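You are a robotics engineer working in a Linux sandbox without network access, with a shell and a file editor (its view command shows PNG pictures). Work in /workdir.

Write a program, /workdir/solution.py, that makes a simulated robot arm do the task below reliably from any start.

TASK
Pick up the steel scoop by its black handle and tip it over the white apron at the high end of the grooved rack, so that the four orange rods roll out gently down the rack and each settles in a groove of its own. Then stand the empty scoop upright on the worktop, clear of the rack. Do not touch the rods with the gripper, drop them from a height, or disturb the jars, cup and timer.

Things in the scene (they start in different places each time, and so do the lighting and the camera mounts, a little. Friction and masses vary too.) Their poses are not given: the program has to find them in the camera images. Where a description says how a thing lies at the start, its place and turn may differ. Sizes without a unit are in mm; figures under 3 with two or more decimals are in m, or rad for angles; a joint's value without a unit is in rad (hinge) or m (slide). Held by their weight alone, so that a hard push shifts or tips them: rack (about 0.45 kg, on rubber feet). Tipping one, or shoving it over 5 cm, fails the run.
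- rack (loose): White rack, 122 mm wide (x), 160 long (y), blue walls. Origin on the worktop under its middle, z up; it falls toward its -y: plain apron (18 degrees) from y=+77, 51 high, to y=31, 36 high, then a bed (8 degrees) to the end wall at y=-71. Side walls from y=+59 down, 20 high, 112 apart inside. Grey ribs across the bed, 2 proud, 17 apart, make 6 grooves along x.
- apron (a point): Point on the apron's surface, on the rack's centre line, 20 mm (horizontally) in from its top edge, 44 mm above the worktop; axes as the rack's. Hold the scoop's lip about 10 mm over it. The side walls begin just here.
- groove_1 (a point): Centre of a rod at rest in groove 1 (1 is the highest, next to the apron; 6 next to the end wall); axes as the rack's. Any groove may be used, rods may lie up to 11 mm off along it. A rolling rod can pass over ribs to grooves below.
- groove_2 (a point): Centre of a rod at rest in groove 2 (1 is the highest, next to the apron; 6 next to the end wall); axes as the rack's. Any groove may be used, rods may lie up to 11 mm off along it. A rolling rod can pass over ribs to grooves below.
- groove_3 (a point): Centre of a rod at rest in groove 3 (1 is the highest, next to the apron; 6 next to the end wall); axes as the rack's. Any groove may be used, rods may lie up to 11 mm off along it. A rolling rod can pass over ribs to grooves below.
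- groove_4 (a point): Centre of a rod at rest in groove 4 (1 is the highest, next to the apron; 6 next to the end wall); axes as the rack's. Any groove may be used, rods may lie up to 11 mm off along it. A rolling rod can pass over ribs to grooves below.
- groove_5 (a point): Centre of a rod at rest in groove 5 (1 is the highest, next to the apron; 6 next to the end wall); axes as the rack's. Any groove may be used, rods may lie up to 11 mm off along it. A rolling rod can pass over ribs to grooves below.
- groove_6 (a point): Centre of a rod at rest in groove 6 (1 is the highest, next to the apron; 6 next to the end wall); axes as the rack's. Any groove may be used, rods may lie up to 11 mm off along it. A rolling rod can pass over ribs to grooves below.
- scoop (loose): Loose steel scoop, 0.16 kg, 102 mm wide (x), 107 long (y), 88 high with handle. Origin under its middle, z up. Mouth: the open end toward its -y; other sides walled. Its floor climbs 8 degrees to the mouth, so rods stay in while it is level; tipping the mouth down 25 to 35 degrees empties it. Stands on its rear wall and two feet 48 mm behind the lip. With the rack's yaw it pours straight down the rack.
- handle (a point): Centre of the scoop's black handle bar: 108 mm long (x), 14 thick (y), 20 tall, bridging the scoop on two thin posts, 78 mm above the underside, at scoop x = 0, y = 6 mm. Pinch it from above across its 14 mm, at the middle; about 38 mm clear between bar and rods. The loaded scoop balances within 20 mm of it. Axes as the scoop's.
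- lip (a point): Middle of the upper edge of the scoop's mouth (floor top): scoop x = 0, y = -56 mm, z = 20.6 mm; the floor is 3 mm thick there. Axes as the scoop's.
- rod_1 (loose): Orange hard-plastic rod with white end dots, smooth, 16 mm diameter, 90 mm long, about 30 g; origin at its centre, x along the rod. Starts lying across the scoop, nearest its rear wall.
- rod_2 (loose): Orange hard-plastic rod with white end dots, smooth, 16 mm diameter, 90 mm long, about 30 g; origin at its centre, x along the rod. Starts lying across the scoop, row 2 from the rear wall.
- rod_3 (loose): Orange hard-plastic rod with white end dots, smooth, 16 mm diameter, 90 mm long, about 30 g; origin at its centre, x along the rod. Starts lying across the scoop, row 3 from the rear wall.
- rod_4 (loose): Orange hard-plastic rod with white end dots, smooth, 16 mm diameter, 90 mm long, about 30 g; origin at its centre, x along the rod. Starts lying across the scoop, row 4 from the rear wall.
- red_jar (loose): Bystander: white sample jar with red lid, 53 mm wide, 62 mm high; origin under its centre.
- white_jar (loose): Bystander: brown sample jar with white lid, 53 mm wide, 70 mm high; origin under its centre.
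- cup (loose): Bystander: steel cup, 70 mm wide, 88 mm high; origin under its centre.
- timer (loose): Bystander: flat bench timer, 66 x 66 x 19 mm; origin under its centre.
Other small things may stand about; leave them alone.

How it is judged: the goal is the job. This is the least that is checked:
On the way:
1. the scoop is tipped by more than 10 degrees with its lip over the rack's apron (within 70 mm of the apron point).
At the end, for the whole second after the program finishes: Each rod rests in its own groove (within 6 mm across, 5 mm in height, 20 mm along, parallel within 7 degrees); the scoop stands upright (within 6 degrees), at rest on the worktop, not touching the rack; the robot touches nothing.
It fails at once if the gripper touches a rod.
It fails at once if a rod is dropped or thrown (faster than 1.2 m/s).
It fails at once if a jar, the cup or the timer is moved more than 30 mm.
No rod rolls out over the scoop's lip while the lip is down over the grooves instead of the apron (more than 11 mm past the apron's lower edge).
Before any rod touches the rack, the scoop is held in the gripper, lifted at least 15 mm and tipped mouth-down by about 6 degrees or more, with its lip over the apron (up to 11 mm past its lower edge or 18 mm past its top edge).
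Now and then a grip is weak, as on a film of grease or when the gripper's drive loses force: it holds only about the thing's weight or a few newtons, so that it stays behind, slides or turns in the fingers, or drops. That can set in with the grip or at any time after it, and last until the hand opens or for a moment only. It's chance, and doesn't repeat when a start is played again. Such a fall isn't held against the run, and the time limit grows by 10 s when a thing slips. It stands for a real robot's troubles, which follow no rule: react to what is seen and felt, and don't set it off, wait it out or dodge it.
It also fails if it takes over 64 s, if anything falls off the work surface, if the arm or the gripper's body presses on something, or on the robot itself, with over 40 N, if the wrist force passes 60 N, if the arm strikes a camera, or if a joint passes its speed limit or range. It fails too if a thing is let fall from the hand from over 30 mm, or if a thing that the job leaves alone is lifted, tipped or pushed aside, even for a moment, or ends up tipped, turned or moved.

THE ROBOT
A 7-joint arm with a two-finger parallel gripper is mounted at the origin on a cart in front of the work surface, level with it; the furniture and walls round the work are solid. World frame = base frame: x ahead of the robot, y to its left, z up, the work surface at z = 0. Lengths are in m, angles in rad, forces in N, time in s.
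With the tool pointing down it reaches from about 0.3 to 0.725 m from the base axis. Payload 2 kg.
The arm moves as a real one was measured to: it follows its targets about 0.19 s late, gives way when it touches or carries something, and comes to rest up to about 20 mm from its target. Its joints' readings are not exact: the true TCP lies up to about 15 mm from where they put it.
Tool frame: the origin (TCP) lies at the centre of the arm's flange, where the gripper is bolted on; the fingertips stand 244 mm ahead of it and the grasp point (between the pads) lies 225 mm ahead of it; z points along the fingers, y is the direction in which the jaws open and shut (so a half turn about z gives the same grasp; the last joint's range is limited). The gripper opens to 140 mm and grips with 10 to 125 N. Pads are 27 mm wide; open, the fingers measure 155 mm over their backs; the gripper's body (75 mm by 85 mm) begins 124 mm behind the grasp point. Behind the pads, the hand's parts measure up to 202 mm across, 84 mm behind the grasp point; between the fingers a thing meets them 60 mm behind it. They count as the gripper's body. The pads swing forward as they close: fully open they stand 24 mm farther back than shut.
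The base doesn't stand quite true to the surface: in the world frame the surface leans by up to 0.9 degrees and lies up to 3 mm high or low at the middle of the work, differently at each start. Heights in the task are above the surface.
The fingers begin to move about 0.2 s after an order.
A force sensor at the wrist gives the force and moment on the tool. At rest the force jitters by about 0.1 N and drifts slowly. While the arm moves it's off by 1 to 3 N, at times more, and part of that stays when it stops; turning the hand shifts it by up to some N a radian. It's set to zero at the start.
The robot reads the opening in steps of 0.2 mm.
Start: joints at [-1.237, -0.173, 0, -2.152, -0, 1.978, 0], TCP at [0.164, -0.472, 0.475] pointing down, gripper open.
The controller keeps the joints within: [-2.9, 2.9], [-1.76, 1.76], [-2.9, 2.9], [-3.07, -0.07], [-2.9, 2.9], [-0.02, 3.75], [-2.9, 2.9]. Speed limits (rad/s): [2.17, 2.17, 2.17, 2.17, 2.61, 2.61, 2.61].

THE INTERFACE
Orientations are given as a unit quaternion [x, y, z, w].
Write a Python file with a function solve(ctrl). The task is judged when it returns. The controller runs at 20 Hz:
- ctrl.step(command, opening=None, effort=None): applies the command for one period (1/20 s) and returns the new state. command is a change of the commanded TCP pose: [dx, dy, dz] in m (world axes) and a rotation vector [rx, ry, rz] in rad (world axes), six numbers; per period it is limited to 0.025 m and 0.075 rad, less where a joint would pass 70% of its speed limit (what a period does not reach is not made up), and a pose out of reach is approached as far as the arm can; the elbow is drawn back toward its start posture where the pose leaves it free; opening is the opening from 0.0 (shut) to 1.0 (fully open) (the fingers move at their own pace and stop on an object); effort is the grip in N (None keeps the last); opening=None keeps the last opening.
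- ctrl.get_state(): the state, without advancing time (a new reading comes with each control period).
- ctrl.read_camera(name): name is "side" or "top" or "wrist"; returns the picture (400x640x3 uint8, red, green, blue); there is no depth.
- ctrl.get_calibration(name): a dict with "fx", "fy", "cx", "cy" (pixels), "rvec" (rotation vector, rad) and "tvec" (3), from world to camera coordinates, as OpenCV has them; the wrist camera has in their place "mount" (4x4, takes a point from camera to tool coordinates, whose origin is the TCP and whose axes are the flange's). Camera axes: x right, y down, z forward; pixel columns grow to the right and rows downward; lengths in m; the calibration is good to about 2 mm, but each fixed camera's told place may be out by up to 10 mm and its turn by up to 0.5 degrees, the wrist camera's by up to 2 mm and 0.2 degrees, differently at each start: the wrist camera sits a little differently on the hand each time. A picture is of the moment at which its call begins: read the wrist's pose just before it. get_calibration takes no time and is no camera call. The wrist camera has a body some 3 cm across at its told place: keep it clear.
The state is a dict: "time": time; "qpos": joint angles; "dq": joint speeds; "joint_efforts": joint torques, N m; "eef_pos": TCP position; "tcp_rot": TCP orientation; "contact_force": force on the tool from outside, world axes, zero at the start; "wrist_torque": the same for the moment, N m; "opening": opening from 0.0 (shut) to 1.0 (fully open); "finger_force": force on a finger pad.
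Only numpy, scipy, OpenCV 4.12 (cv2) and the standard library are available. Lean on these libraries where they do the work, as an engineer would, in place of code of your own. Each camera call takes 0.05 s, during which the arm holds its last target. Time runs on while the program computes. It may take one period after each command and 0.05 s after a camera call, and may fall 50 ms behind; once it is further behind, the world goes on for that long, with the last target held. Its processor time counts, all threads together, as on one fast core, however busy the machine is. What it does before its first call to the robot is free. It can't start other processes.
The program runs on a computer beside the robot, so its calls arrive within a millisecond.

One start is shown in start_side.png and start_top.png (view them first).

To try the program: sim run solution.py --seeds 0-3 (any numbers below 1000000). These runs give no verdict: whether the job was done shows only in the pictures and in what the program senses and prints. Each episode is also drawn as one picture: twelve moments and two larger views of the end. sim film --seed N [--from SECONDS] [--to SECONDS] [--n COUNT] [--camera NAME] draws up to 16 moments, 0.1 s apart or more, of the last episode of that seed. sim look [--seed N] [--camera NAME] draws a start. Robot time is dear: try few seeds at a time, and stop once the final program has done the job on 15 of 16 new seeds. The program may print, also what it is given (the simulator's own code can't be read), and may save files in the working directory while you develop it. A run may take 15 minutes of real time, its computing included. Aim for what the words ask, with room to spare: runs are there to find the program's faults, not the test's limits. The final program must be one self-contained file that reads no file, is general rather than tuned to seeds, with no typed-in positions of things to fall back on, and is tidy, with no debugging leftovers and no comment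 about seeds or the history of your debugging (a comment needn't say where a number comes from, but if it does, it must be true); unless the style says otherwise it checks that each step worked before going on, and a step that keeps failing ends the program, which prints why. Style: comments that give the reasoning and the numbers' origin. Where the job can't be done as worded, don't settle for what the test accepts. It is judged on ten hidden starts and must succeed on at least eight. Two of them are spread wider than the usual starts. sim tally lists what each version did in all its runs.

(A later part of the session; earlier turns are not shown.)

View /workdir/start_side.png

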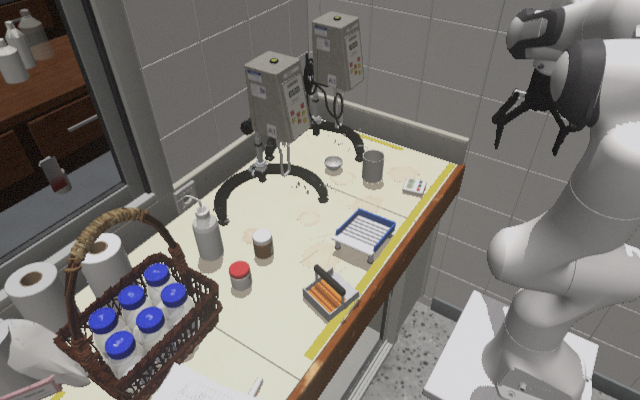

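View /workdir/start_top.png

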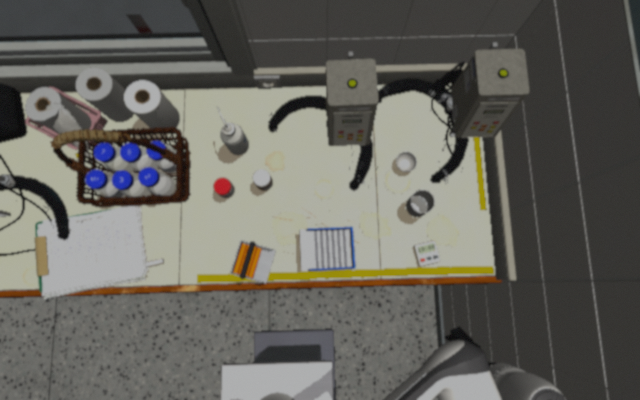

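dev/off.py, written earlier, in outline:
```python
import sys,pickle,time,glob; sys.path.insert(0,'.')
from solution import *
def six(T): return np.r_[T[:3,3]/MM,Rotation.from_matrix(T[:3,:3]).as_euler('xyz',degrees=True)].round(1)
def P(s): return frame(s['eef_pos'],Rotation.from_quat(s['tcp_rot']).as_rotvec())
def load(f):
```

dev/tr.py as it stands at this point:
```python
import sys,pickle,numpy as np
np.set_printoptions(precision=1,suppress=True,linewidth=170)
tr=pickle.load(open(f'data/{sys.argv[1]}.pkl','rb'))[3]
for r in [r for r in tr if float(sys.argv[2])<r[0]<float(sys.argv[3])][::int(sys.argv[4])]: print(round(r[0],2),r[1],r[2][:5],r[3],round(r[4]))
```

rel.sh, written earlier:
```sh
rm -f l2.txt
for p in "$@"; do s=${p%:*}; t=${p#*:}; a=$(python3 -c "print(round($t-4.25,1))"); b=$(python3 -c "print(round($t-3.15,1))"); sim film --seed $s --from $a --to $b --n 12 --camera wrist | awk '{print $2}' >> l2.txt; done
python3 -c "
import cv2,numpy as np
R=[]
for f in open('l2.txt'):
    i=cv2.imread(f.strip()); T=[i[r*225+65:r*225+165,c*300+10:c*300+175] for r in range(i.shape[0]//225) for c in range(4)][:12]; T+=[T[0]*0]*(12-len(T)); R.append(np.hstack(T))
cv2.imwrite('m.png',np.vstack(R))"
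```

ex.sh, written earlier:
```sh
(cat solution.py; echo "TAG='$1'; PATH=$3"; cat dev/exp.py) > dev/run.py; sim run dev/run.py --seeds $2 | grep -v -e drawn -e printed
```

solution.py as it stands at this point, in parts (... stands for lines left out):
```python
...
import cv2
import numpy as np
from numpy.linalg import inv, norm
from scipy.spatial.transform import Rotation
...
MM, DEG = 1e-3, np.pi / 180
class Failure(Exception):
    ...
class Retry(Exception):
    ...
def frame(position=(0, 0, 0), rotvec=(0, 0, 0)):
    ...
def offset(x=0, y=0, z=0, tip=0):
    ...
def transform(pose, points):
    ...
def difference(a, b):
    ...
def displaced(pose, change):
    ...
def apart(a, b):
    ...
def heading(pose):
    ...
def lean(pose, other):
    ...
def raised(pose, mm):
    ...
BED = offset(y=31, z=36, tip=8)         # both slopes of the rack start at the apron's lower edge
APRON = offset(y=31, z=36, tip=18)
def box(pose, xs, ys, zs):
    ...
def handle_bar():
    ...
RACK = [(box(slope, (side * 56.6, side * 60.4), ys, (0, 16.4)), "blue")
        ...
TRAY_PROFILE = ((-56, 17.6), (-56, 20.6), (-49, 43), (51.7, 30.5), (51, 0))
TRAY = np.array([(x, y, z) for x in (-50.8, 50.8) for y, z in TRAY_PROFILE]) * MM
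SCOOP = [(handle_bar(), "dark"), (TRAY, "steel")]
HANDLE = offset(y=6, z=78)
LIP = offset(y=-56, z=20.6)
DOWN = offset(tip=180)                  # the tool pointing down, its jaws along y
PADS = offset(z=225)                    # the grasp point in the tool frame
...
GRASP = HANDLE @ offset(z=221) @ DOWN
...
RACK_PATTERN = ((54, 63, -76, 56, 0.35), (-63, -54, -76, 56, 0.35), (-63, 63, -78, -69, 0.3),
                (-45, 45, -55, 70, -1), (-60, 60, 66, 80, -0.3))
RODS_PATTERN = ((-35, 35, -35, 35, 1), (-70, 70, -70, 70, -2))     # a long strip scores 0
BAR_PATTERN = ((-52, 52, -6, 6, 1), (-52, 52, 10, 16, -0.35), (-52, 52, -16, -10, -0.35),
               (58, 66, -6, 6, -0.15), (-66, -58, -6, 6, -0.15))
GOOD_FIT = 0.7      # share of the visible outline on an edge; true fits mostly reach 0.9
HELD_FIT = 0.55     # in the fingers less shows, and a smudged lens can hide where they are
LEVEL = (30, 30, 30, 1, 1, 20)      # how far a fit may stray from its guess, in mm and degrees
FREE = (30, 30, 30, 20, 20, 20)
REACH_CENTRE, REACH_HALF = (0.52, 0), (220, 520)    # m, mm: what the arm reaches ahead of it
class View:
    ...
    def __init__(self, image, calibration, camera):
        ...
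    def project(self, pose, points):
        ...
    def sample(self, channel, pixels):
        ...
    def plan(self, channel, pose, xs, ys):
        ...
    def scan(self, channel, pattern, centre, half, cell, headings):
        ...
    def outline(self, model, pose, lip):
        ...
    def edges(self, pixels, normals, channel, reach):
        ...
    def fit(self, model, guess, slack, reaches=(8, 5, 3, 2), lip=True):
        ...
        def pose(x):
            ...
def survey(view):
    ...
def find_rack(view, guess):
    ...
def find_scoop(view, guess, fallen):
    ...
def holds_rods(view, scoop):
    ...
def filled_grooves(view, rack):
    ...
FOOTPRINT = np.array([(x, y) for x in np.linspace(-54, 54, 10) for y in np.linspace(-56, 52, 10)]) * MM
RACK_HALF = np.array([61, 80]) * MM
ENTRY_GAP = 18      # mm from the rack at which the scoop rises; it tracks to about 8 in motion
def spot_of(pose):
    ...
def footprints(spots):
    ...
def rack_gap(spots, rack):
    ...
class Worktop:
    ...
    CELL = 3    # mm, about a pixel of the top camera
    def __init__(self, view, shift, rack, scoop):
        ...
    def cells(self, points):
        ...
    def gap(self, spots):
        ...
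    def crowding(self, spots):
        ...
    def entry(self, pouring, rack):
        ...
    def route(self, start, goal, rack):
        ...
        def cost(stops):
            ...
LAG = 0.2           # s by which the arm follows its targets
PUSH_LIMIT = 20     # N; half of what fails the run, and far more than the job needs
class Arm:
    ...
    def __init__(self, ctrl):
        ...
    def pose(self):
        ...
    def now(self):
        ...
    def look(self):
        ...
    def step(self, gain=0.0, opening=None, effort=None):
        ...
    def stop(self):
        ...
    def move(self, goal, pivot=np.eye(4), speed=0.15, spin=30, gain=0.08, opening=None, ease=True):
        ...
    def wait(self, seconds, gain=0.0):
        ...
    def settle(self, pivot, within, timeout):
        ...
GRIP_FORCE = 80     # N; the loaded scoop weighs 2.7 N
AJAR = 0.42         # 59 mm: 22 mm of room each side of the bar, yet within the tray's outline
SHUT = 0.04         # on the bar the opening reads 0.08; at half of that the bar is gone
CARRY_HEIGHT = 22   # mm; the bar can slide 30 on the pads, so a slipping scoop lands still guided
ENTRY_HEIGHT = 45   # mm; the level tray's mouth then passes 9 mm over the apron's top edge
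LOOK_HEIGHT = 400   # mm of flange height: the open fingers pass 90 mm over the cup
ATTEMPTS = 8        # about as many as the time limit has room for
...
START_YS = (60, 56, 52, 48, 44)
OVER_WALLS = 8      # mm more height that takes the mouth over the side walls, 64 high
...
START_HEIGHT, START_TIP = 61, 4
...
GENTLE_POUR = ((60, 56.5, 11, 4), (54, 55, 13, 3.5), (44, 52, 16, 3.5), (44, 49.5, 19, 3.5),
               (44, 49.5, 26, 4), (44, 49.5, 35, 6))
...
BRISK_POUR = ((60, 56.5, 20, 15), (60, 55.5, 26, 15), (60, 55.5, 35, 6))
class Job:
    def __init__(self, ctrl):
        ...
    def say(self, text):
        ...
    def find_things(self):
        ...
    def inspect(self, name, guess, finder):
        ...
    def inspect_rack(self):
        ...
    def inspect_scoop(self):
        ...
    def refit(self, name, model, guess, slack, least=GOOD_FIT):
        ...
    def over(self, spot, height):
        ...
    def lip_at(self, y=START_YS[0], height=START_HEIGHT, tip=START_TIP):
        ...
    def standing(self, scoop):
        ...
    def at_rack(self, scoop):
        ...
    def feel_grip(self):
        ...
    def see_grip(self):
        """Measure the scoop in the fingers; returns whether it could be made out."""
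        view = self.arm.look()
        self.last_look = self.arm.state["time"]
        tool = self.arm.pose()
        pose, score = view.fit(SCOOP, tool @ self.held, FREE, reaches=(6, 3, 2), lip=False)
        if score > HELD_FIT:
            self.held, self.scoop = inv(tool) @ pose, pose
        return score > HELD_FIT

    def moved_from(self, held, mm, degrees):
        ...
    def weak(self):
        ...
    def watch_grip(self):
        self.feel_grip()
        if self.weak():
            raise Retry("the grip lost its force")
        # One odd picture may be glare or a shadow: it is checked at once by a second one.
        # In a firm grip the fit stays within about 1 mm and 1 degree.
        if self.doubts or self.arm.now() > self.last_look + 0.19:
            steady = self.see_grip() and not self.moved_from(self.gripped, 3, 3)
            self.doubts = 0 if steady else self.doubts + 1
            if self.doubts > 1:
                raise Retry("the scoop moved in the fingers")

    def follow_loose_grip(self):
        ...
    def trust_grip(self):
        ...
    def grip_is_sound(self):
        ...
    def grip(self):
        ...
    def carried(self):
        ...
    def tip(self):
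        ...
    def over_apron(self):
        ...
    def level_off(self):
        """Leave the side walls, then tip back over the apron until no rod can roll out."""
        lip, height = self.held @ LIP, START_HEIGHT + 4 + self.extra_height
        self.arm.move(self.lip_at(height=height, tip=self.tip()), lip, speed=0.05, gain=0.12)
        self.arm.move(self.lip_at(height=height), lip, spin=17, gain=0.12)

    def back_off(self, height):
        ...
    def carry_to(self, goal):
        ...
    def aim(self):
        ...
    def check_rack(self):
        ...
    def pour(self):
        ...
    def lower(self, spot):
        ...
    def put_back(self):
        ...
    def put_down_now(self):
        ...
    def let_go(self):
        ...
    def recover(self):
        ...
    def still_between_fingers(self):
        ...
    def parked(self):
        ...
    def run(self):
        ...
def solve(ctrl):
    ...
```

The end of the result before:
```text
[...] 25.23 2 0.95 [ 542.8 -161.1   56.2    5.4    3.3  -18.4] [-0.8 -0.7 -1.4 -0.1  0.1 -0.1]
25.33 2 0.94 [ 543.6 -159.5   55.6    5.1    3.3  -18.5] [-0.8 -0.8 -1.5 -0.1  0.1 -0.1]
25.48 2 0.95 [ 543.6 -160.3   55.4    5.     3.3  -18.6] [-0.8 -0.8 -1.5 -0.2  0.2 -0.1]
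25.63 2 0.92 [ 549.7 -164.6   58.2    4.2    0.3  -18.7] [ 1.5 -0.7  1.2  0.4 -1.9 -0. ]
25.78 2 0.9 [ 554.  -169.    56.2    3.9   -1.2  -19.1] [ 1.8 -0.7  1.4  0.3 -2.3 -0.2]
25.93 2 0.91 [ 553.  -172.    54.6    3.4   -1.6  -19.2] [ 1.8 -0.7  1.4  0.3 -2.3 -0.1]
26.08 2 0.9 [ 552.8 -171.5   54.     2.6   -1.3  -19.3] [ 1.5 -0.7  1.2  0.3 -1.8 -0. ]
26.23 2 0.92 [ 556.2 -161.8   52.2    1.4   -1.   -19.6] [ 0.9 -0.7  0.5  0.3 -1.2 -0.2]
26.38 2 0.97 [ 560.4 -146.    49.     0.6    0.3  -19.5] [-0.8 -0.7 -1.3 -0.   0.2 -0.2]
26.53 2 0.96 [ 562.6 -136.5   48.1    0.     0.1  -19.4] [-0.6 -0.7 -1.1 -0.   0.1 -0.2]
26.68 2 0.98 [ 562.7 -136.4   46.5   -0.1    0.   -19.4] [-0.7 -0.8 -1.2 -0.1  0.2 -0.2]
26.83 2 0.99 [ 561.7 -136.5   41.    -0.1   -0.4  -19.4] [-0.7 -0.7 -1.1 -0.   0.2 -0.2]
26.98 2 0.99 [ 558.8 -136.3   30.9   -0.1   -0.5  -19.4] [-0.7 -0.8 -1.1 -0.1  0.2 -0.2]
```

```bash
cd /workdir && cat > dev/mode.py <<'E'
import sys; sys.path.insert(0,'dev')
from off import *
import solution
orig=View.outline
def noend(self,model,pose,lip):
    for p,q,n,ch in orig(self,model,pose,lip):
        if ch=='dark' and not lip:
            k=(abs(p[:,0])<50.5*MM) if MODE=='both' else (p[:,0]*SG<50.5*MM)
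            if k.any(): yield p[k],q[k],n[k],ch
        else: yield p,q,n,ch
for f,a,b in (('h_17863',19,27),('g_17863',12,27),('h_77928',12,24),('h_77618',12,24),('sa_66546',18,22),('x_C_77928',12,24),('f_48286',11,16),('d_31306',12,24)):
    D=pickle.load(open(f'data/{f}.pkl','rb'))
    if len(D)<5: print(f,'no fits'); continue
    cal,log,shots=load(f); F=[x for x in D[4] if x[1]==2 and a<shots[x[0]][1]['time']<b and shots[x[0]][1]['finger_force']>40]
    if not F: continue
    H0=inv(P(shots[F[0][0]][1]))@F[0][3]; views=[(V(cal,shots[x[0]]),P(shots[x[0]][1])) for x in F]
    print(f,len(F),'cam in scoop',(inv(H0)@cal['wrist']['mount'])[:3,3]/MM)
    for name,o,MODE,SG,slack,re in (('base',orig,0,0,FREE,(6,3,2)),('+',noend,0,1,FREE,(6,3,2)),('-',noend,0,-1,FREE,(6,3,2)),('stiffx',orig,0,0,(0.5,30,30,20,20,20),(6,3,2)),('small',orig,0,0,FREE,(2,2))):
        View.outline=o; H=H0; R=[]
        for v,T in views:
            S,sc=v.fit(SCOOP,T@H,slack,re,False)
            if sc>.55: H=inv(T)@S
            R.append((*apart(H@HANDLE,H0@HANDLE),sc))
        R=np.array(R); print('  ',name,'max',R[:,:2].max(0),'p80',np.percentile(R[:,:2],80,axis=0),'min score %.2f'%R[:,2].min())
E
python3 dev/mode.py
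```

```text
h_17863 46 cam in scoop [-70.9  15.3 278.5]
   base max [3.7 2.8] p80 [3.2 2.2] min score 0.87
   + max [5.9 2.9] p80 [4.2 2.4] min score 0.85
   - max [3.1 2. ] p80 [1.1 0.7] min score 0.86
   stiffx max [3.8 2.5] p80 [3.3 2.3] min score 0.88
   small max [0.6 0.5] p80 [0.3 0.4] min score 0.88
g_17863 74 cam in scoop [-58.6  14.1 276.3]
   base max [3.1 1.8] p80 [2.7 1.5] min score 0.88
   + max [7.4 2.2] p80 [4.8 1.8] min score 0.87
   - max [3.8 2.1] p80 [2.7 1.3] min score 0.88
   stiffx max [3.  1.6] p80 [2.7 1.5] min score 0.88
   small max [3.2 1.7] p80 [2.6 1.5] min score 0.86
h_77928 59 cam in scoop [-69.   18.1 276.3]
   base max [0.5 1.4] p80 [0.4 1.3] min score 0.98
   + max [8.  1.9] p80 [3.5 1.6] min score 0.97
   - max [3.  2.9] p80 [1.4 1.3] min score 0.97
   stiffx max [0.5 1.4] p80 [0.4 1.3] min score 0.98
   small max [0.5 1.4] p80 [0.4 1.3] min score 0.98
h_77618 60 cam in scoop [-62.1  15.9 277. ]
   base max [2.1 0.9] p80 [1.6 0.7] min score 0.90
   + max [5.1 1.4] p80 [2.  1.1] min score 0.89
   - max [3.7 1.3] p80 [2.7 1.1] min score 0.90
   stiffx max [2. 1.] p80 [1.6 0.7] min score 0.90
   small max [2.  0.9] p80 [1.6 0.8] min score 0.90
sa_66546 no fits
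Traceback (most recent call last):
  File "/workdir/dev/mode.py", line 14, in <module>
    cal,log,shots=load(f); F=[x for x in D[4] if x[1]==2 and a<shots[x[0]][1]['time']<b and shots[x[0]][1]['finger_force']>40]
                  ~~~~^^^
  File "/workdir/dev/off.py", line 7, in load
    cal,log,shots=pickle.load(open(f'data/{f}.pkl','rb'))[:3]; return cal,log,[(n,s,im if im.ndim==3 else cv2.imdecode(im,1)) for n,s,im in shots]
                                                                                                                                  ^^^^^^
ValueError: too many values to unpack (expected 3)
```

```bash
cd /workdir && cat > dev/mode.py <<'E'
import sys; sys.path.insert(0,'dev')
from off import *
for f,a,b in (('h_17863',19,27),('g_17863',12,27),('h_77618',12,24)):
    D=pickle.load(open(f'data/{f}.pkl','rb'))
    cal,log,shots=load(f); F=[x for x in D[4] if x[1]==2 and a<shots[x[0]][1]['time']<b and shots[x[0]][1]['finger_force']>40]
    H0=inv(P(shots[F[0][0]][1]))@F[0][3]; print(f)
    for x in F[::2]:
        v,T=V(cal,shots[x[0]]),P(shots[x[0]][1]); out=[]
        for sl,re in ((FREE,(6,3,2)),(FREE,(2,2)),((.01,)*6,(2,))):
            S,sc=v.fit(SCOOP,T@H0,sl,re,False); out+=[six(inv(H0@HANDLE)@inv(T)@S@HANDLE)[[0,2,4]],round(sc,2)]
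        print(round(shots[x[0]][1]['time'],2),*out)
E
python3 dev/mode.py
```

```text
h_17863
19.03 [-0.  0.  0.] 0.96 [-0.   0.1  0. ] 0.99 [-0. -0. -0.] 0.96
19.43 [ 0.  -0.1 -0.1] 0.99 [ 0.  -0.1 -0.1] 0.99 [ 0. -0.  0.] 0.98
19.83 [-0.2  0.1 -0.3] 0.98 [-0.1 -0.  -0.1] 0.99 [-0. -0. -0.] 0.95
20.23 [ 0.  -0.2 -0.2] 0.92 [ 0.  -0.2 -0.2] 0.94 [0. 0. 0.] 0.94
20.63 [ 0.1 -0.4 -0.4] 0.88 [ 0.1 -0.4 -0.4] 0.87 [0. 0. 0.] 0.91
21.03 [ 0.1 -0.3 -0. ] 0.93 [ 0.1 -0.3 -0. ] 0.94 [ 0. -0.  0.] 0.94
21.48 [-0.  -0.2 -0.3] 0.94 [-0.  -0.3 -0.4] 0.92 [ 0. -0. -0.] 0.94
21.88 [ 0.  -0.2 -0.2] 0.96 [ 0.  -0.2 -0.1] 0.96 [ 0. -0.  0.] 0.95
22.28 [ 0.2 -0.4 -0.2] 0.9 [ 0.1 -0.4 -0.2] 0.88 [ 0. -0.  0.] 0.94
22.68 [ 0.  -0.1  0. ] 0.92 [-0.  0.  0.] 0.95 [-0. -0.  0.] 0.91
23.08 [ 0.1 -0.2 -0. ] 0.93 [ 0.1 -0.2 -0.1] 0.94 [ 0. -0.  0.] 0.94
23.48 [ 0.1 -0.2 -0.2] 0.89 [ 0.1 -0.2 -0.2] 0.92 [ 0. -0.  0.] 0.92
23.83 [-2.7  2.4 -2.7] 0.91 [ 0.  -0.4 -0.5] 0.89 [ 0. -0.  0.] 0.89
24.03 [-2.5  2.3 -2.4] 0.89 [ 0.  -0.2 -0.3] 0.92 [ 0. -0.  0.] 0.92
24.43 [-2.6  2.5 -2.4] 0.9 [-0.  -0.1 -0.3] 0.94 [ 0. -0.  0.] 0.95
24.83 [ 0.1 -0.6 -0.3] 0.94 [ 0.  -0.3 -0.4] 0.96 [ 0. -0.  0.] 0.94
25.13 [ 0.1 -0.2 -0.2] 0.95 [ 0.1 -0.3 -0.2] 0.96 [ 0. -0.  0.] 0.97
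25.33 [ 0.  -0.2 -0.2] 0.97 [ 0.1 -0.3 -0.2] 0.98 [0. 0. 0.] 0.97
25.63 [-2.5  2.3 -2.2] 0.94 [-0.  -0.1 -0.2] 0.97 [ 0. -0.  0.] 0.97
25.93 [ 0.1 -0.5 -0.3] 0.9 [ 0.  -0.4 -0.5] 0.88 [ 0. -0.  0.] 0.9
26.23 [ 0.1 -0.2 -0.2] 0.98 [ 0.  -0.2 -0.3] 0.98 [ 0. -0.  0.] 0.97
26.53 [-0.1  0.  -0.2] 0.99 [-0.1  0.  -0.2] 0.98 [ 0. -0.  0.] 0.96
26.83 [-0.1 -0.1 -0.3] 0.99 [-0.1 -0.1 -0.3] 0.99 [ 0. -0. -0.] 0.97
g_17863
12.18 [-0.  -0.1 -0.1] 0.95 [-0.  -0.1 -0.1] 0.93 [ 0.  0. -0.] 0.96
12.58 [ 1.7 -1.9  1.4] 0.97 [ 1.2 -1.4  1. ] 0.94 [ 0. -0.  0.] 0.95
12.98 [ 1.7 -1.9  1.5] 0.97 [-0.   0.1  0.1] 0.96 [-0. -0. -0.] 0.95
13.38 [ 0.5 -0.6  0.7] 0.97 [ 0.6 -0.6  0.8] 0.95 [-0. -0. -0.] 0.96
13.78 [ 1.6 -1.8  1.4] 0.97 [ 1.  -1.2  1. ] 0.94 [-0. -0.  0.] 0.95
14.18 [ 1.4 -1.6  1.3] 0.97 [ 1.  -1.2  1. ] 0.95 [-0. -0. -0.] 0.95
14.58 [ 1.6 -1.7  1.5] 0.96 [ 0.3 -0.2  0.4] 0.95 [-0.  0. -0.] 0.95
14.98 [ 1.4 -1.6  1.3] 0.96 [ 0.6 -0.8  0.6] 0.93 [-0. -0.  0.] 0.96
15.38 [ 1.5 -1.6  1.4] 0.97 [ 1.4 -1.5  1.4] 0.96 [-0. -0. -0.] 0.96
15.78 [ 1.5 -1.7  1.4] 0.95 [ 1.  -1.1  1.1] 0.96 [-0. -0. -0.] 0.93
16.18 [ 0.9 -1.2  0.7] 0.9 [ 0.7 -1.   0.7] 0.9 [-0. -0.  0.] 0.88
16.58 [ 1.7 -2.1  1.4] 0.93 [ 0.2 -0.4  0.2] 0.88 [0. 0. 0.] 0.9
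16.98 [ 1.7 -2.2  1.3] 0.9 [ 1.5 -1.9  1.1] 0.93 [0. 0. 0.] 0.92
17.38 [ 1.7 -2.2  1.5] 0.91 [ 1.3 -1.7  1.1] 0.95 [-0.  0.  0.] 0.9
17.78 [ 1.8 -2.2  1.6] 0.94 [ 1.2 -1.7  1.1] 0.93 [-0.  0. -0.] 0.91
18.18 [ 1.6 -2.1  1.2] 0.91 [-0.1 -0.2 -0.1] 0.92 [-0.  0. -0.] 0.9
18.58 [ 1.7 -2.1  1.4] 0.91 [ 0.9 -1.2  0.8] 0.9 [0. 0. 0.] 0.9
18.98 [ 1.6 -1.8  1.5] 0.94 [ 0.6 -0.7  0.6] 0.9 [-0. -0.  0.] 0.92
19.38 [ 1.8 -2.   1.6] 0.94 [ 1.5 -1.6  1.3] 0.91 [-0. -0.  0.] 0.89
19.78 [ 0.7 -1.1  0.5] 0.9 [ 0.4 -0.9  0.2] 0.91 [0. 0. 0.] 0.89
20.18 [ 1.1 -1.5  0.6] 0.91 [ 0.9 -1.5  0.5] 0.93 [0. 0. 0.] 0.88
20.58 [ 1.5 -2.   0.9] 0.93 [ 1.4 -2.   0.8] 0.95 [0. 0. 0.] 0.88
20.98 [ 1.7 -2.3  1.1] 0.93 [ 1.6 -2.2  1.1] 0.95 [0. 0. 0.] 0.87
21.38 [ 1.8 -2.4  1.2] 0.91 [ 1.3 -2.   0.8] 0.93 [0. 0. 0.] 0.89
21.78 [ 1.5 -2.1  1. ] 0.94 [ 1.6 -2.3  1. ] 0.93 [0. 0. 0.] 0.9
22.18 [ 0.6 -1.2  0.2] 0.89 [ 0.7 -1.3  0.3] 0.88 [0. 0. 0.] 0.85
22.58 [ 0.9 -1.7  0.2] 0.96 [ 1.  -1.9  0.4] 0.97 [0. 0. 0.] 0.87
22.98 [ 0.9 -1.6  0.3] 0.95 [ 0.9 -1.7  0.4] 0.95 [0. 0. 0.] 0.9
23.38 [ 1.1 -1.8  0.5] 0.97 [ 1.1 -1.8  0.5] 0.97 [0. 0. 0.] 0.87
23.78 [ 1.2 -1.9  0.6] 0.97 [ 1.1 -1.9  0.5] 0.97 [0. 0. 0.] 0.9
24.18 [ 1.8 -2.6  1. ] 0.95 [ 1.9 -2.7  1.2] 0.92 [ 0. -0.  0.] 0.86
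24.58 [ 1.2 -2.   0.5] 0.95 [ 1.  -1.7  0.4] 0.96 [0. 0. 0.] 0.92
24.98 [ 0.8 -1.5  0.2] 0.94 [ 0.9 -1.5  0.3] 0.94 [0. 0. 0.] 0.89
25.38 [ 1.  -1.6  0.4] 0.99 [ 1.  -1.7  0.4] 0.98 [0. 0. 0.] 0.93
25.83 [ 1.  -1.6  0.4] 0.98 [ 1.1 -1.7  0.5] 0.97 [0. 0. 0.] 0.92
26.23 [ 1.2 -1.8  0.6] 0.97 [ 1.2 -1.9  0.6] 0.97 [0. 0. 0.] 0.9
26.63 [ 1.1 -1.8  0.5] 0.97 [ 1.1 -1.9  0.5] 0.98 [0. 0. 0.] 0.91
h_77618
12.05 [-0.  -0.  -0.1] 0.99 [-0.   0.  -0.1] 0.99 [0. 0. 0.] 0.99
12.45 [-0.2  0.2 -0.2] 0.99 [-0.1  0.1 -0.1] 0.98 [ 0. -0.  0.] 0.98
12.85 [-0.2  0.2 -0.1] 0.98 [-0.1  0.1 -0.1] 0.98 [-0. -0. -0.] 0.97
13.25 [ 0. -0.  0.] 0.95 [ 0.2 -0.3  0.2] 0.96 [-0. -0.  0.] 0.95
13.65 [ 0.2 -0.1  0.3] 0.96 [0.  0.  0.2] 0.98 [-0. -0. -0.] 0.97
14.05 [ 0.5 -0.5  0.6] 0.96 [ 0.8 -0.8  0.7] 0.99 [-0. -0.  0.] 0.94
14.45 [ 0.2 -0.2  0.2] 0.96 [ 0.2 -0.2  0.2] 0.97 [ 0. -0.  0.] 0.97
14.85 [ 0.3 -0.3  0.4] 0.98 [ 0.3 -0.2  0.4] 0.99 [-0. -0.  0.] 0.97
15.25 [ 0.2 -0.1  0.3] 0.97 [ 0.2 -0.2  0.3] 0.97 [-0. -0.  0.] 0.95
15.65 [ 0.5 -0.4  0.6] 0.94 [ 0.5 -0.4  0.6] 0.94 [-0. -0.  0.] 0.91
16.05 [ 0.3 -0.2  0.4] 0.94 [ 0.4 -0.3  0.5] 0.95 [-0. -0.  0.] 0.93
16.45 [ 0.7 -0.7  0.6] 0.94 [ 0.7 -0.7  0.6] 0.95 [ 0. -0.  0.] 0.92
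16.85 [ 0.5 -0.6  0.5] 0.94 [ 0.7 -0.7  0.6] 0.95 [-0. -0.  0.] 0.92
17.25 [ 0.9 -0.9  0.9] 0.94 [ 0.9 -0.8  0.9] 0.95 [ 0. -0.  0.] 0.91
17.65 [ 0.8 -0.8  0.7] 0.95 [ 0.7 -0.7  0.7] 0.95 [ 0. -0.  0.] 0.93
18.05 [ 0.7 -0.7  0.7] 0.95 [ 0.8 -0.8  0.7] 0.95 [ 0. -0.  0.] 0.94
18.45 [ 0.8 -0.8  0.8] 0.95 [ 0.8 -0.8  0.8] 0.96 [ 0. -0.  0.] 0.93
18.85 [ 1.  -1.   0.7] 0.94 [ 1.  -1.   0.7] 0.94 [0. 0. 0.] 0.83
19.25 [ 1.  -1.2  0.5] 0.94 [ 0.9 -1.1  0.4] 0.94 [0. 0. 0.] 0.81
19.65 [ 0.9 -1.   0.4] 0.93 [ 0.9 -1.   0.4] 0.93 [0. 0. 0.] 0.79
20.05 [ 1.1 -1.3  0.5] 0.92 [ 1.1 -1.3  0.4] 0.92 [0. 0. 0.] 0.77
20.45 [ 0.9 -1.   0.3] 0.92 [ 0.9 -1.1  0.4] 0.91 [0. 0. 0.] 0.81
20.85 [ 0.9 -1.   0.3] 0.9 [ 0.9 -1.   0.3] 0.9 [0. 0. 0.] 0.77
21.25 [ 1.1 -1.2  0.4] 0.92 [ 1.  -1.2  0.4] 0.92 [0. 0. 0.] 0.79
21.65 [ 0.7 -0.9  0.2] 0.91 [ 0.9 -1.1  0.3] 0.91 [0. 0. 0.] 0.83
22.05 [ 1.1 -1.7 -0. ] 0.9 [ 1.  -1.6 -0.1] 0.91 [0. 0. 0.] 0.7
22.45 [ 1.  -1.6 -0.1] 0.9 [ 1.  -1.6 -0.1] 0.9 [0. 0. 0.] 0.67
22.85 [ 1.  -1.5 -0. ] 0.9 [ 1.  -1.5  0. ] 0.91 [0. 0. 0.] 0.61
23.25 [ 0.9 -1.4 -0.2] 0.91 [ 0.9 -1.4 -0.2] 0.91 [0. 0. 0.] 0.57
23.65 [ 1.  -1.6 -0.1] 0.92 [ 0.9 -1.5 -0.2] 0.92 [0. 0. 0.] 0.54
```

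```bash
cd /workdir && python3 - <<'E'
s=open('solution.py').read()
s=s.replace('''        pose, score = view.fit(SCOOP, tool @ self.held, FREE, reaches=(6, 3, 2), lip=False)
        if score > HELD_FIT:
''','''        # The post shows as a second edge 3 pixels from the bar's near end, and a wide search can
        # jump to it, 4 mm off. So the search widens only if the last pose no longer fits well.
        pose, score = view.fit(SCOOP, tool @ self.held, FREE, reaches=(2, 2), lip=False)
        if score < 0.85:
            pose, score = view.fit(SCOOP, tool @ self.held, FREE, reaches=(6, 3, 2), lip=False)
        if score > HELD_FIT:
''')
s=s.replace('''        # In a firm grip the fit stays within about 1 mm and 1 degree.
''','''        # In a firm grip the fit wanders by up to 4 mm and 3 degrees, mostly along the line of sight.
''').replace("self.moved_from(self.gripped, 3, 3)","self.moved_from(self.gripped, 4.5, 3.5)")
open('solution.py','w').write(s)
E
cat > dev/mode.py <<'E'
import sys; sys.path.insert(0,'dev')
from off import *
for f,a,b in (('h_17863',8,16),('f_48286',8,20),('f_50890',8,24),('f_87470',8,24),('d_82275',8,24),('d_58207',8,24),('e_71155',8,24)):
    D=pickle.load(open(f'data/{f}.pkl','rb'))
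    if len(D)<5: continue
    cal,log,shots=load(f); F=[x for x in D[4] if x[1]==2 and a<shots[x[0]][1]['time']<b]
    prev=None
    for x in F:
        s=shots[x[0]][1]; T=P(s); H=inv(T)@x[3]
        if prev is not None and s['opening']<.2 and x[2]>.55 and apart(prev@HANDLE,H@HANDLE)[0]>1.5:
            S,sc=V(cal,shots[x[0]]).fit(SCOOP,T@prev,FREE,(2,2),False)
            print(f,round(s['time'],2),six(inv(prev@HANDLE)@H@HANDLE),round(x[2],2),'narrow',six(inv(prev@HANDLE)@inv(T)@S@HANDLE),round(sc,2))
        prev=(H if x[2]>.55 else prev) if s['opening']<.2 else None
E
python3 dev/mode.py; python3 dev/tr.py h_17863 23 27 2
```

```text
h_17863 10.03 [-2.1  0.  -1.1 -0.1  0.   0.1] 0.99 narrow [-1.8 -0.  -1.7  0.   0.1  0. ] 0.98
h_17863 10.33 [-1.   0.1  1.5 -0.2 -0.8  0.1] 0.95 narrow [-0.1  0.   0.4  0.  -0.1 -0. ] 0.95
f_48286 11.66 [ -0.6  -0.1 -12.9  -3.1  -0.4   0. ] 0.99 narrow [ -0.5  -0.2 -15.   -2.7  -0.4   0.1] 0.97
f_48286 11.76 [ -0.8   1.2 -15.9   5.9   0.2  -1.3] 1.0 narrow [ -1.    1.2 -10.9   4.8   0.3  -1.3] 0.93
f_48286 11.86 [-0.2 -0.1 -2.3  2.2  0.3  0.5] 0.98 narrow [-0.2 -0.1 -2.3  2.2  0.3  0.5] 0.98
f_50890 10.07 [ 1.4 -0.1 -1.3  0.3  1.2 -0. ] 1.0 narrow [ 1.4 -0.1 -1.3  0.3  1.3 -0. ] 1.0
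f_50890 17.52 [-0.4  0.1 -9.3 -2.9 -0.3  0. ] 0.96 narrow [-0.4  0.2 -8.3 -2.1 -0.3  0.1] 0.72
f_87470 14.78 [-0.3  0.1 -9.3 -1.9  0.2  0. ] 1.0 narrow [-0.4  0.2 -7.5 -2.3  0.3  0.1] 0.94
d_82275 14.92 [ 1.2 -0.1 -1.   0.2  0.9 -0.1] 1.0 narrow [ 1.1 -0.1 -1.1  0.2  0.8 -0.1] 1.0
23.08 [-3.1 60.4 57.2 10.4 -0.1  0.1] [-0.1 -0.1  0.1  0.   0.6] [ 0.7  0.7 -2.6] 78
23.23 [-3.6 60.2 57.7 10.9 -0.1  0. ] [-0.1 -0.1 -0.   0.   0.5] [ 0.5  1.  -2.5] 78
23.38 [-3.  60.  58.3 11.4 -0.2  0.1] [-0.  -0.1 -0.1  0.   0.4] [ 0.8  0.8 -2.2] 78
23.48 [-2.5 58.9 58.2 11.7 -0.1  0.1] [-0.  -0.1 -0.1  0.   0.4] [ 0.2  0.9 -2.6] 79
23.63 [-1.4 56.8 57.3 12.2 -0.   0. ] [ 0.  -0.1 -0.2  0.   0.4] [ 1.   0.3 -2.5] 80
23.83 [-0.7 52.3 59.3 12.2 -2.  -0.4] [-2.9  0.1  2.9 -0.6 -1.7] [ 0.8  0.6 -2.4] 81
24.03 [ 0.  50.5 57.9 12.7 -2.2 -0.5] [-2.9  0.1  2.7 -0.7 -2. ] [ 0.8  0.8 -2.6] 81
24.23 [ 0.3 49.6 57.3 12.9 -2.  -0.4] [-0.  0.  0. -0.  0.] [ 0.4  0.6 -2.5] 81
24.38 [ 0.  51.  57.6 13.  -1.9 -0.2] [ 0.1 -0.  -0.2  0.  -0. ] [ 0.5  0.  -2.8] 81
24.53 [-1.  56.6 60.8 13.4 -1.2  0.4] [ 0. -0. -0. -0. -0.] [ 0.7  0.2 -2.3] 81
24.63 [ 0.7 61.3 64.  13.6 -0.8  1. ] [ 0. -0. -0. -0. -0.] [ 0.4  1.2 -2.4] 81
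24.78 [ 3.9 64.8 65.9 13.7 -0.6  1.4] [ 0.1  0.  -0.2 -0.1  0.1] [ 1.2  0.4 -1.9] 81
24.93 [ 2.4 62.6 65.4 12.2 -0.1  1.3] [ 0.1 -0.  -0.  -0.1  0.1] [ 0.6  0.1 -2.4] 81
25.03 [-0.8 61.6 65.3 10.2  0.7  1.2] [ 0.1 -0.  -0.  -0.1  0.1] [ 0.8  0.4 -2.2] 81
25.23 [-4.8 66.9 63.2  6.7  3.6  1.1] [ 2.4 -0.1 -2.6  0.4  2.1] [ 1.1  2.1 -2.6] 81
25.43 [-4.6 71.  62.7  5.9  3.7  0.9] [ 2.5 -0.2 -2.8  0.5  2.2] [ 0.9  0.8 -1.9] 81
25.58 [-3.4 70.2 62.9  5.8  3.6  0.8] [ 2.5 -0.2 -2.8  0.5  2.2] [ 1.3  1.  -1.7] 81
25.73 [ 4.3 68.  65.7  5.1  0.2  0.6] [ 0.1 -0.  -0.1  0.   0.2] [ 1.1  0.8 -2.6] 81
25.88 [ 6.6 64.8 63.8  4.6 -0.9  0.2] [-0.2 -0.1  0.1  0.1 -0.2] [ 0.8  0.7 -2.5] 81
26.03 [ 6.1 62.2 63.4  4.1 -1.3  0. ] [-0.3 -0.1  0.1  0.1 -0.3] [ 0.5  0.1 -2.2] 81
26.18 [ 5.9 65.7 63.7  3.1 -1.  -0. ] [ 0.1 -0.  -0.1  0.1  0.2] [ 0.1 -0.1 -2.1] 81
26.33 [ 5.4 79.5 63.1  1.9 -0.6 -0.2] [ 0.8 -0.  -0.7  0.1  0.8] [ 0.8  0.9 -2.3] 81
26.48 [ 4.5 95.5 60.9  1.2  0.7 -0.1] [ 2.5 -0.1 -2.6  0.4  2.3] [ 0.8  1.6 -2.8] 81
26.63 [  3.8 101.5  60.5   0.9   0.4  -0. ] [ 2.3 -0.1 -2.4  0.4  2.2] [ 0.9  0.5 -2.6] 81
26.78 [  3.9 100.9  58.    0.8   0.3  -0. ] [ 2.4 -0.1 -2.5  0.4  2.3] [ 1.2  0.9 -1.6] 81
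26.93 [  2.  100.5  51.    0.8  -0.   -0.1] [ 2.4 -0.1 -2.4  0.4  2.2] [ 1.   0.7 -2.2] 81
```

```bash
cd /workdir && sed -i 's/tip=self.tip()), lip, speed=0.05, gain=0.12)/tip=self.tip()), lip, speed=0.035, gain=0.12)/' solution.py && sim run solution.py --seeds 300-303; ls -t pics | head
```

```text
seed 300: ran (34.06 s, 0.26 s of it while the program computed)
  peaks (forces smoothed over 0.04 s; joint_speed as a share of its limit): {'wrist_N': 5.17, 'joint_speed': 0.35}
  printed:
     27.1 s: poured; rods seen in grooves [3, 4, 5, 6]
     32.8 s: done: rods in grooves [3, 4, 5, 6], the scoop upright and clear of the rack
seed 301: ran (39.69 s, 0.59 s of it while the program computed)
  peaks (forces smoothed over 0.04 s; joint_speed as a share of its limit): {'wrist_N': 3.54, 'joint_speed': 0.47}
  printed:
     28.7 s: poured; rods seen in grooves [4, 5, 6]
     38.4 s: giving up: the wrist camera cannot make out the rack
seed 302: ran (33.48 s, 0.28 s of it while the program computed)
  peaks (forces smoothed over 0.04 s; joint_speed as a share of its limit): {'wrist_N': 4.79, 'joint_speed': 0.27}
  printed:
     26.2 s: poured; rods seen in grooves [3, 4, 5, 6]
     32.2 s: done: rods in grooves [3, 4, 5, 6], the scoop upright and clear of the rack
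seed 303: ran (36.75 s, 0.35 s of it while the program computed)
  peaks (forces smoothed over 0.04 s; joint_speed as a share of its limit): {'wrist_N': 4.61, 'joint_speed': 0.25}
  printed:
     29.6 s: poured; rods seen in grooves [3, 4, 5, 6]
     35.5 s: done: rods in grooves [3, 4, 5, 6], the scoop upright and clear of the rack
seed 300 drawn, picture: /workdir/pics/film_39_300.png
seed 301 drawn, picture: /workdir/pics/film_39_301.png
seed 302 drawn, picture: /workdir/pics/film_39_302.png
seed 303 drawn, picture: /workdir/pics/film_39_303.png
4 run
film_39_303.png
film_39_302.png
film_39_301.png
film_39_300.png
part_21_202.png
film_35_101.png
film_35_100.png
film_33_202.png
film_32_202.png
film_31_202.png
```

View /workdir/pics/film_39_301.png

View /workdir/pics/film_39_300.png

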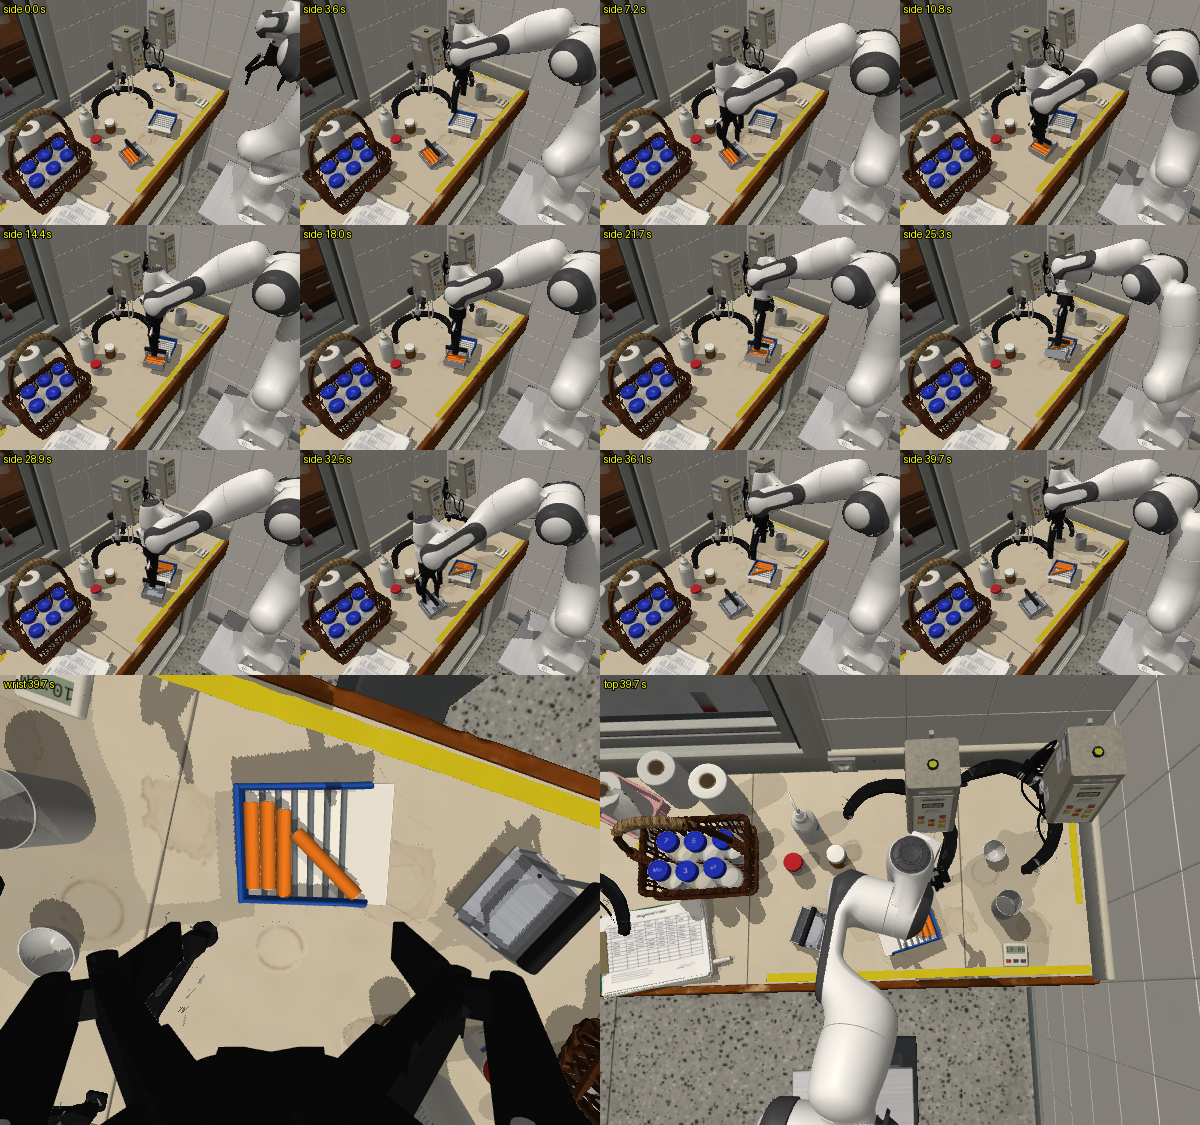

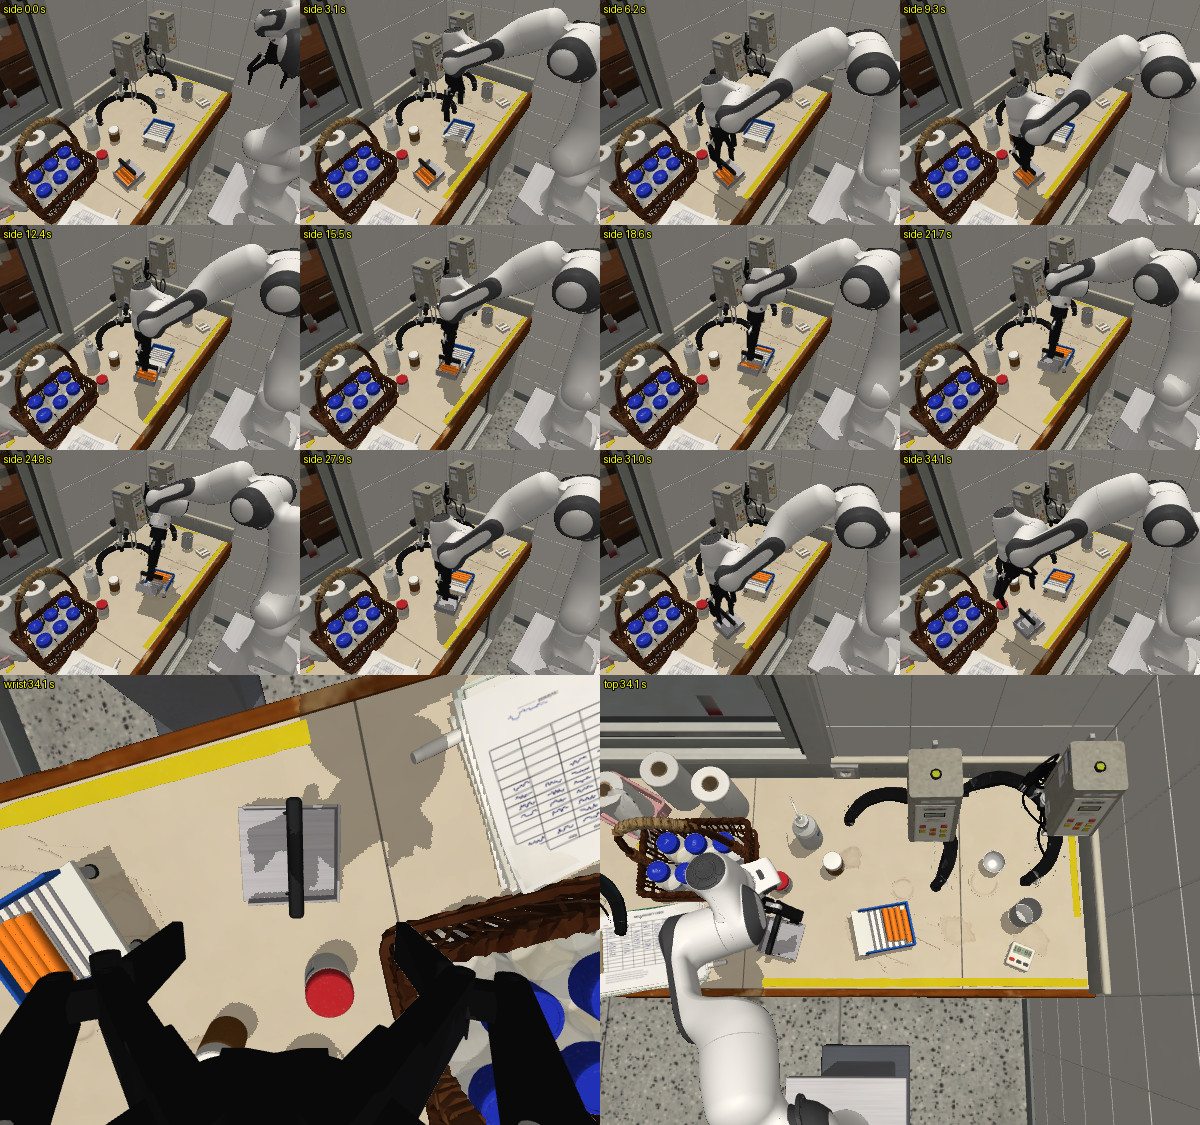

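```bash
cd /workdir && sim film --seed 301 --from 22.2 --to 25.2 --n 16 --camera wrist; cat dev/rel.sh dev/ex.sh dev/ky.py dev/mont.py
```

```text
picture: /workdir/pics/part_22_301.png
rm -f l2.txt
for p in "$@"; do s=${p%:*}; t=${p#*:}; a=$(python3 -c "print(round($t-4.25,1))"); b=$(python3 -c "print(round($t-3.15,1))"); sim film --seed $s --from $a --to $b --n 12 --camera wrist | awk '{print $2}' >> l2.txt; done
python3 -c "
import cv2,numpy as np
R=[]
for f in open('l2.txt'):
    i=cv2.imread(f.strip()); T=[i[r*225+65:r*225+165,c*300+10:c*300+175] for r in range(i.shape[0]//225) for c in range(4)][:12]; T+=[T[0]*0]*(12-len(T)); R.append(np.hstack(T))
cv2.imwrite('m.png',np.vstack(R))"
(cat solution.py; echo "TAG='$1'; PATH=$3"; cat dev/exp.py) > dev/run.py; sim run dev/run.py --seeds $2 | grep -v -e drawn -e printed
import sys; sys.path.insert(0,'dev')
from off import *
R=[]
for f in sorted(glob.glob('data/x_'+sys.argv[1]+'*.pkl')):
    cal,K,H,shots,trace=pickle.load(open(f,'rb')); row=[]; lead=[]
    for t,T,im in shots[:13]:
        v=View(im,cal,T@cal['mount']); v.channels['c']=im
        row.append(v.plan('c',K@BED@offset(z=9),np.arange(62,-62,-1.),np.arange(60,-112,-1.))[:,:,::-1])
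        ys=np.arange(-83,60.); p=v.plan('orange',K@BED@offset(z=9),[-25,0,25],ys).mean(1)>.5
        lead.append(int(ys[p.argmax()]) if p.any() else 99)
    print(f,lead,'v',(-np.diff(lead)/50).round(2).tolist())
    r=np.hstack(row).copy(); cv2.putText(r,f[7:-4],(2,12),0,.45,(0,0,255),1); R.append(r)
    if len(sys.argv)>2: print(np.round(trace,1))
cv2.imwrite('m.png',np.vstack(R))
import sys,pickle,cv2,numpy as np
cal,log,shots=pickle.load(open(f'data/{sys.argv[1]}.pkl','rb'))[:3]
t0,t1=float(sys.argv[2]),float(sys.argv[3]); n=int(sys.argv[4]) if len(sys.argv)>4 else 20
S=[s for s in shots if s[0]=='wrist' and t0<=s[1]['time']<=t1]
if len(S)>n: S=[S[int(round(i))] for i in np.linspace(0,len(S)-1,n)]
I=[]
for _,s,im in S:
    im=im if im.ndim==3 else cv2.imdecode(im,1)
    i=im[30:330,60:460,::-1].copy(); cv2.putText(i,'%.2f'%s['time'],(5,20),0,.7,(0,0,255),2); I.append(i)
I+=[I[0]*0]*(-len(I)%5)
cv2.imwrite('m.png',np.vstack([np.hstack(I[k:k+5]) for k in range(0,len(I),5)]))
```

View /workdir/pics/part_22_301.png

```bash
cd /workdir && cat dev/exp.py
```

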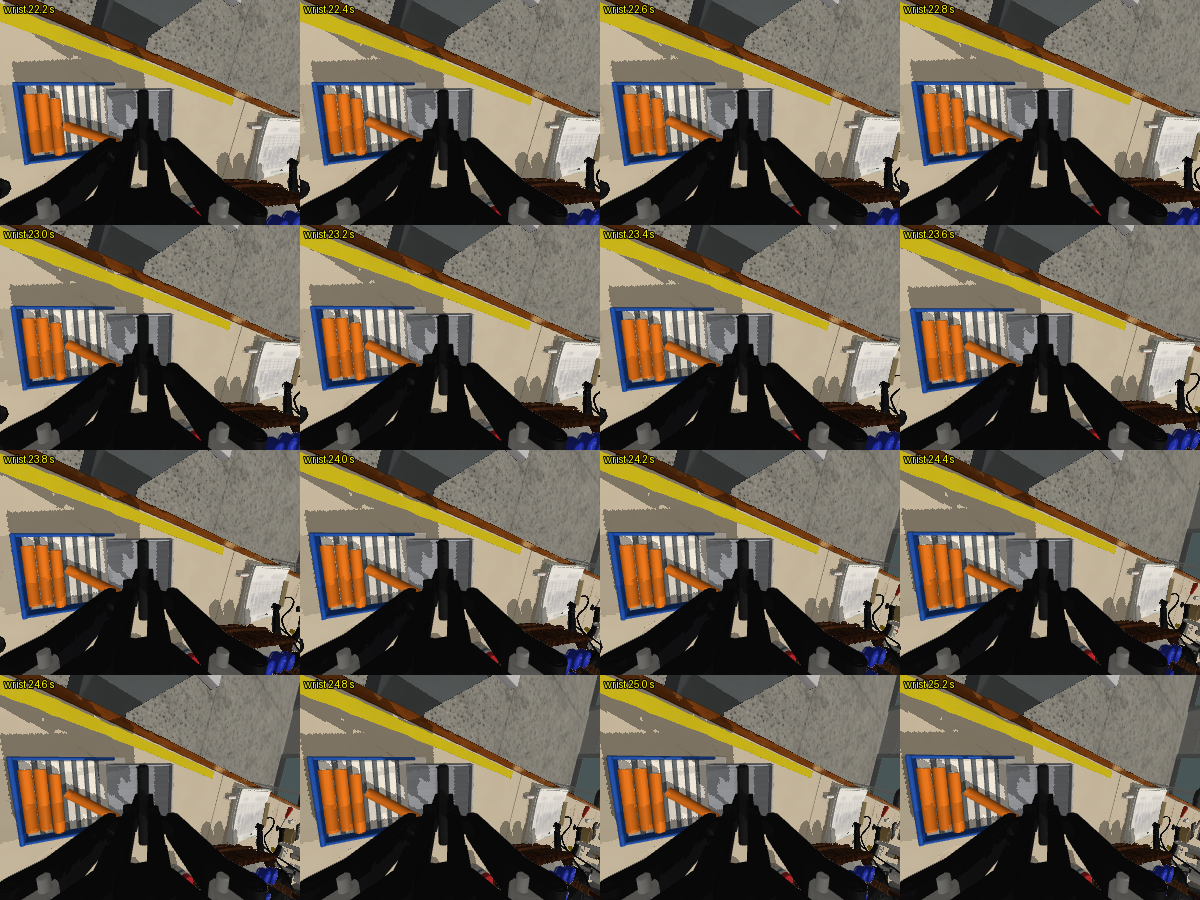

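```text

import pickle
def solve(ctrl):
    job=Job(ctrl); arm=job.arm; job.find_things()
    for _ in range(5):
        try:
            job.grip(); job.carry_to(job.entry); arm.move(job.over(job.entry,45),job.held,speed=.05,gain=.12); job.aim(); break
        except Retry as e: print(e); job.put_down_now() if job.held is not None else 0; job.let_go()
    lip=job.held@LIP; shots=[]; done=[]; trace=[]
    class Go(Exception): pass
    def watch():
        v=arm.look(); S=arm.pose()@job.held; L=inv(job.rack)@S@LIP; tip=np.degrees(np.arcsin(L[2,1]))
        trace.append((arm.state['time'],*(L[:3,3]/MM),tip,*arm.state['contact_force']))
        if tip>12.5 and job.grooves and v.plan('orange',S@offset(z=22),[-30,-25],np.arange(-22,-8,2)).mean()>.2: print('release',np.round(trace[-1],1)); raise Go
    try:
        for k,(y,z,tip,secs) in enumerate(PATH):
            if k==1: arm.watch=watch
            goal=job.rack@offset(y=y,z=z,tip=tip); d,a=apart(arm.target@lip,goal)
            arm.move(goal,lip,speed=max(d,1e-3)*MM/secs,spin=max(a,1e-3)/secs,gain=.15 if secs>.3 else 0,ease=False)
            job.check_rack(); job.grooves=job.grooves or ([0] if k>0 else [])
    except Go: pass
    arm.watch=None
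    for _ in range(16):
        t=arm.now(); T=arm.pose(); shots.append((t,T,ctrl.read_camera('wrist')))
    arm.wait(.5); job.check_rack(); print(job.grooves)
    pickle.dump((arm.calibration,job.rack,job.held,shots,trace),open(f'data/x_{TAG}_{abs(ctrl.get_calibration("top")["tvec"][0])*1e6%1e5:.0f}.pkl','wb'))
```

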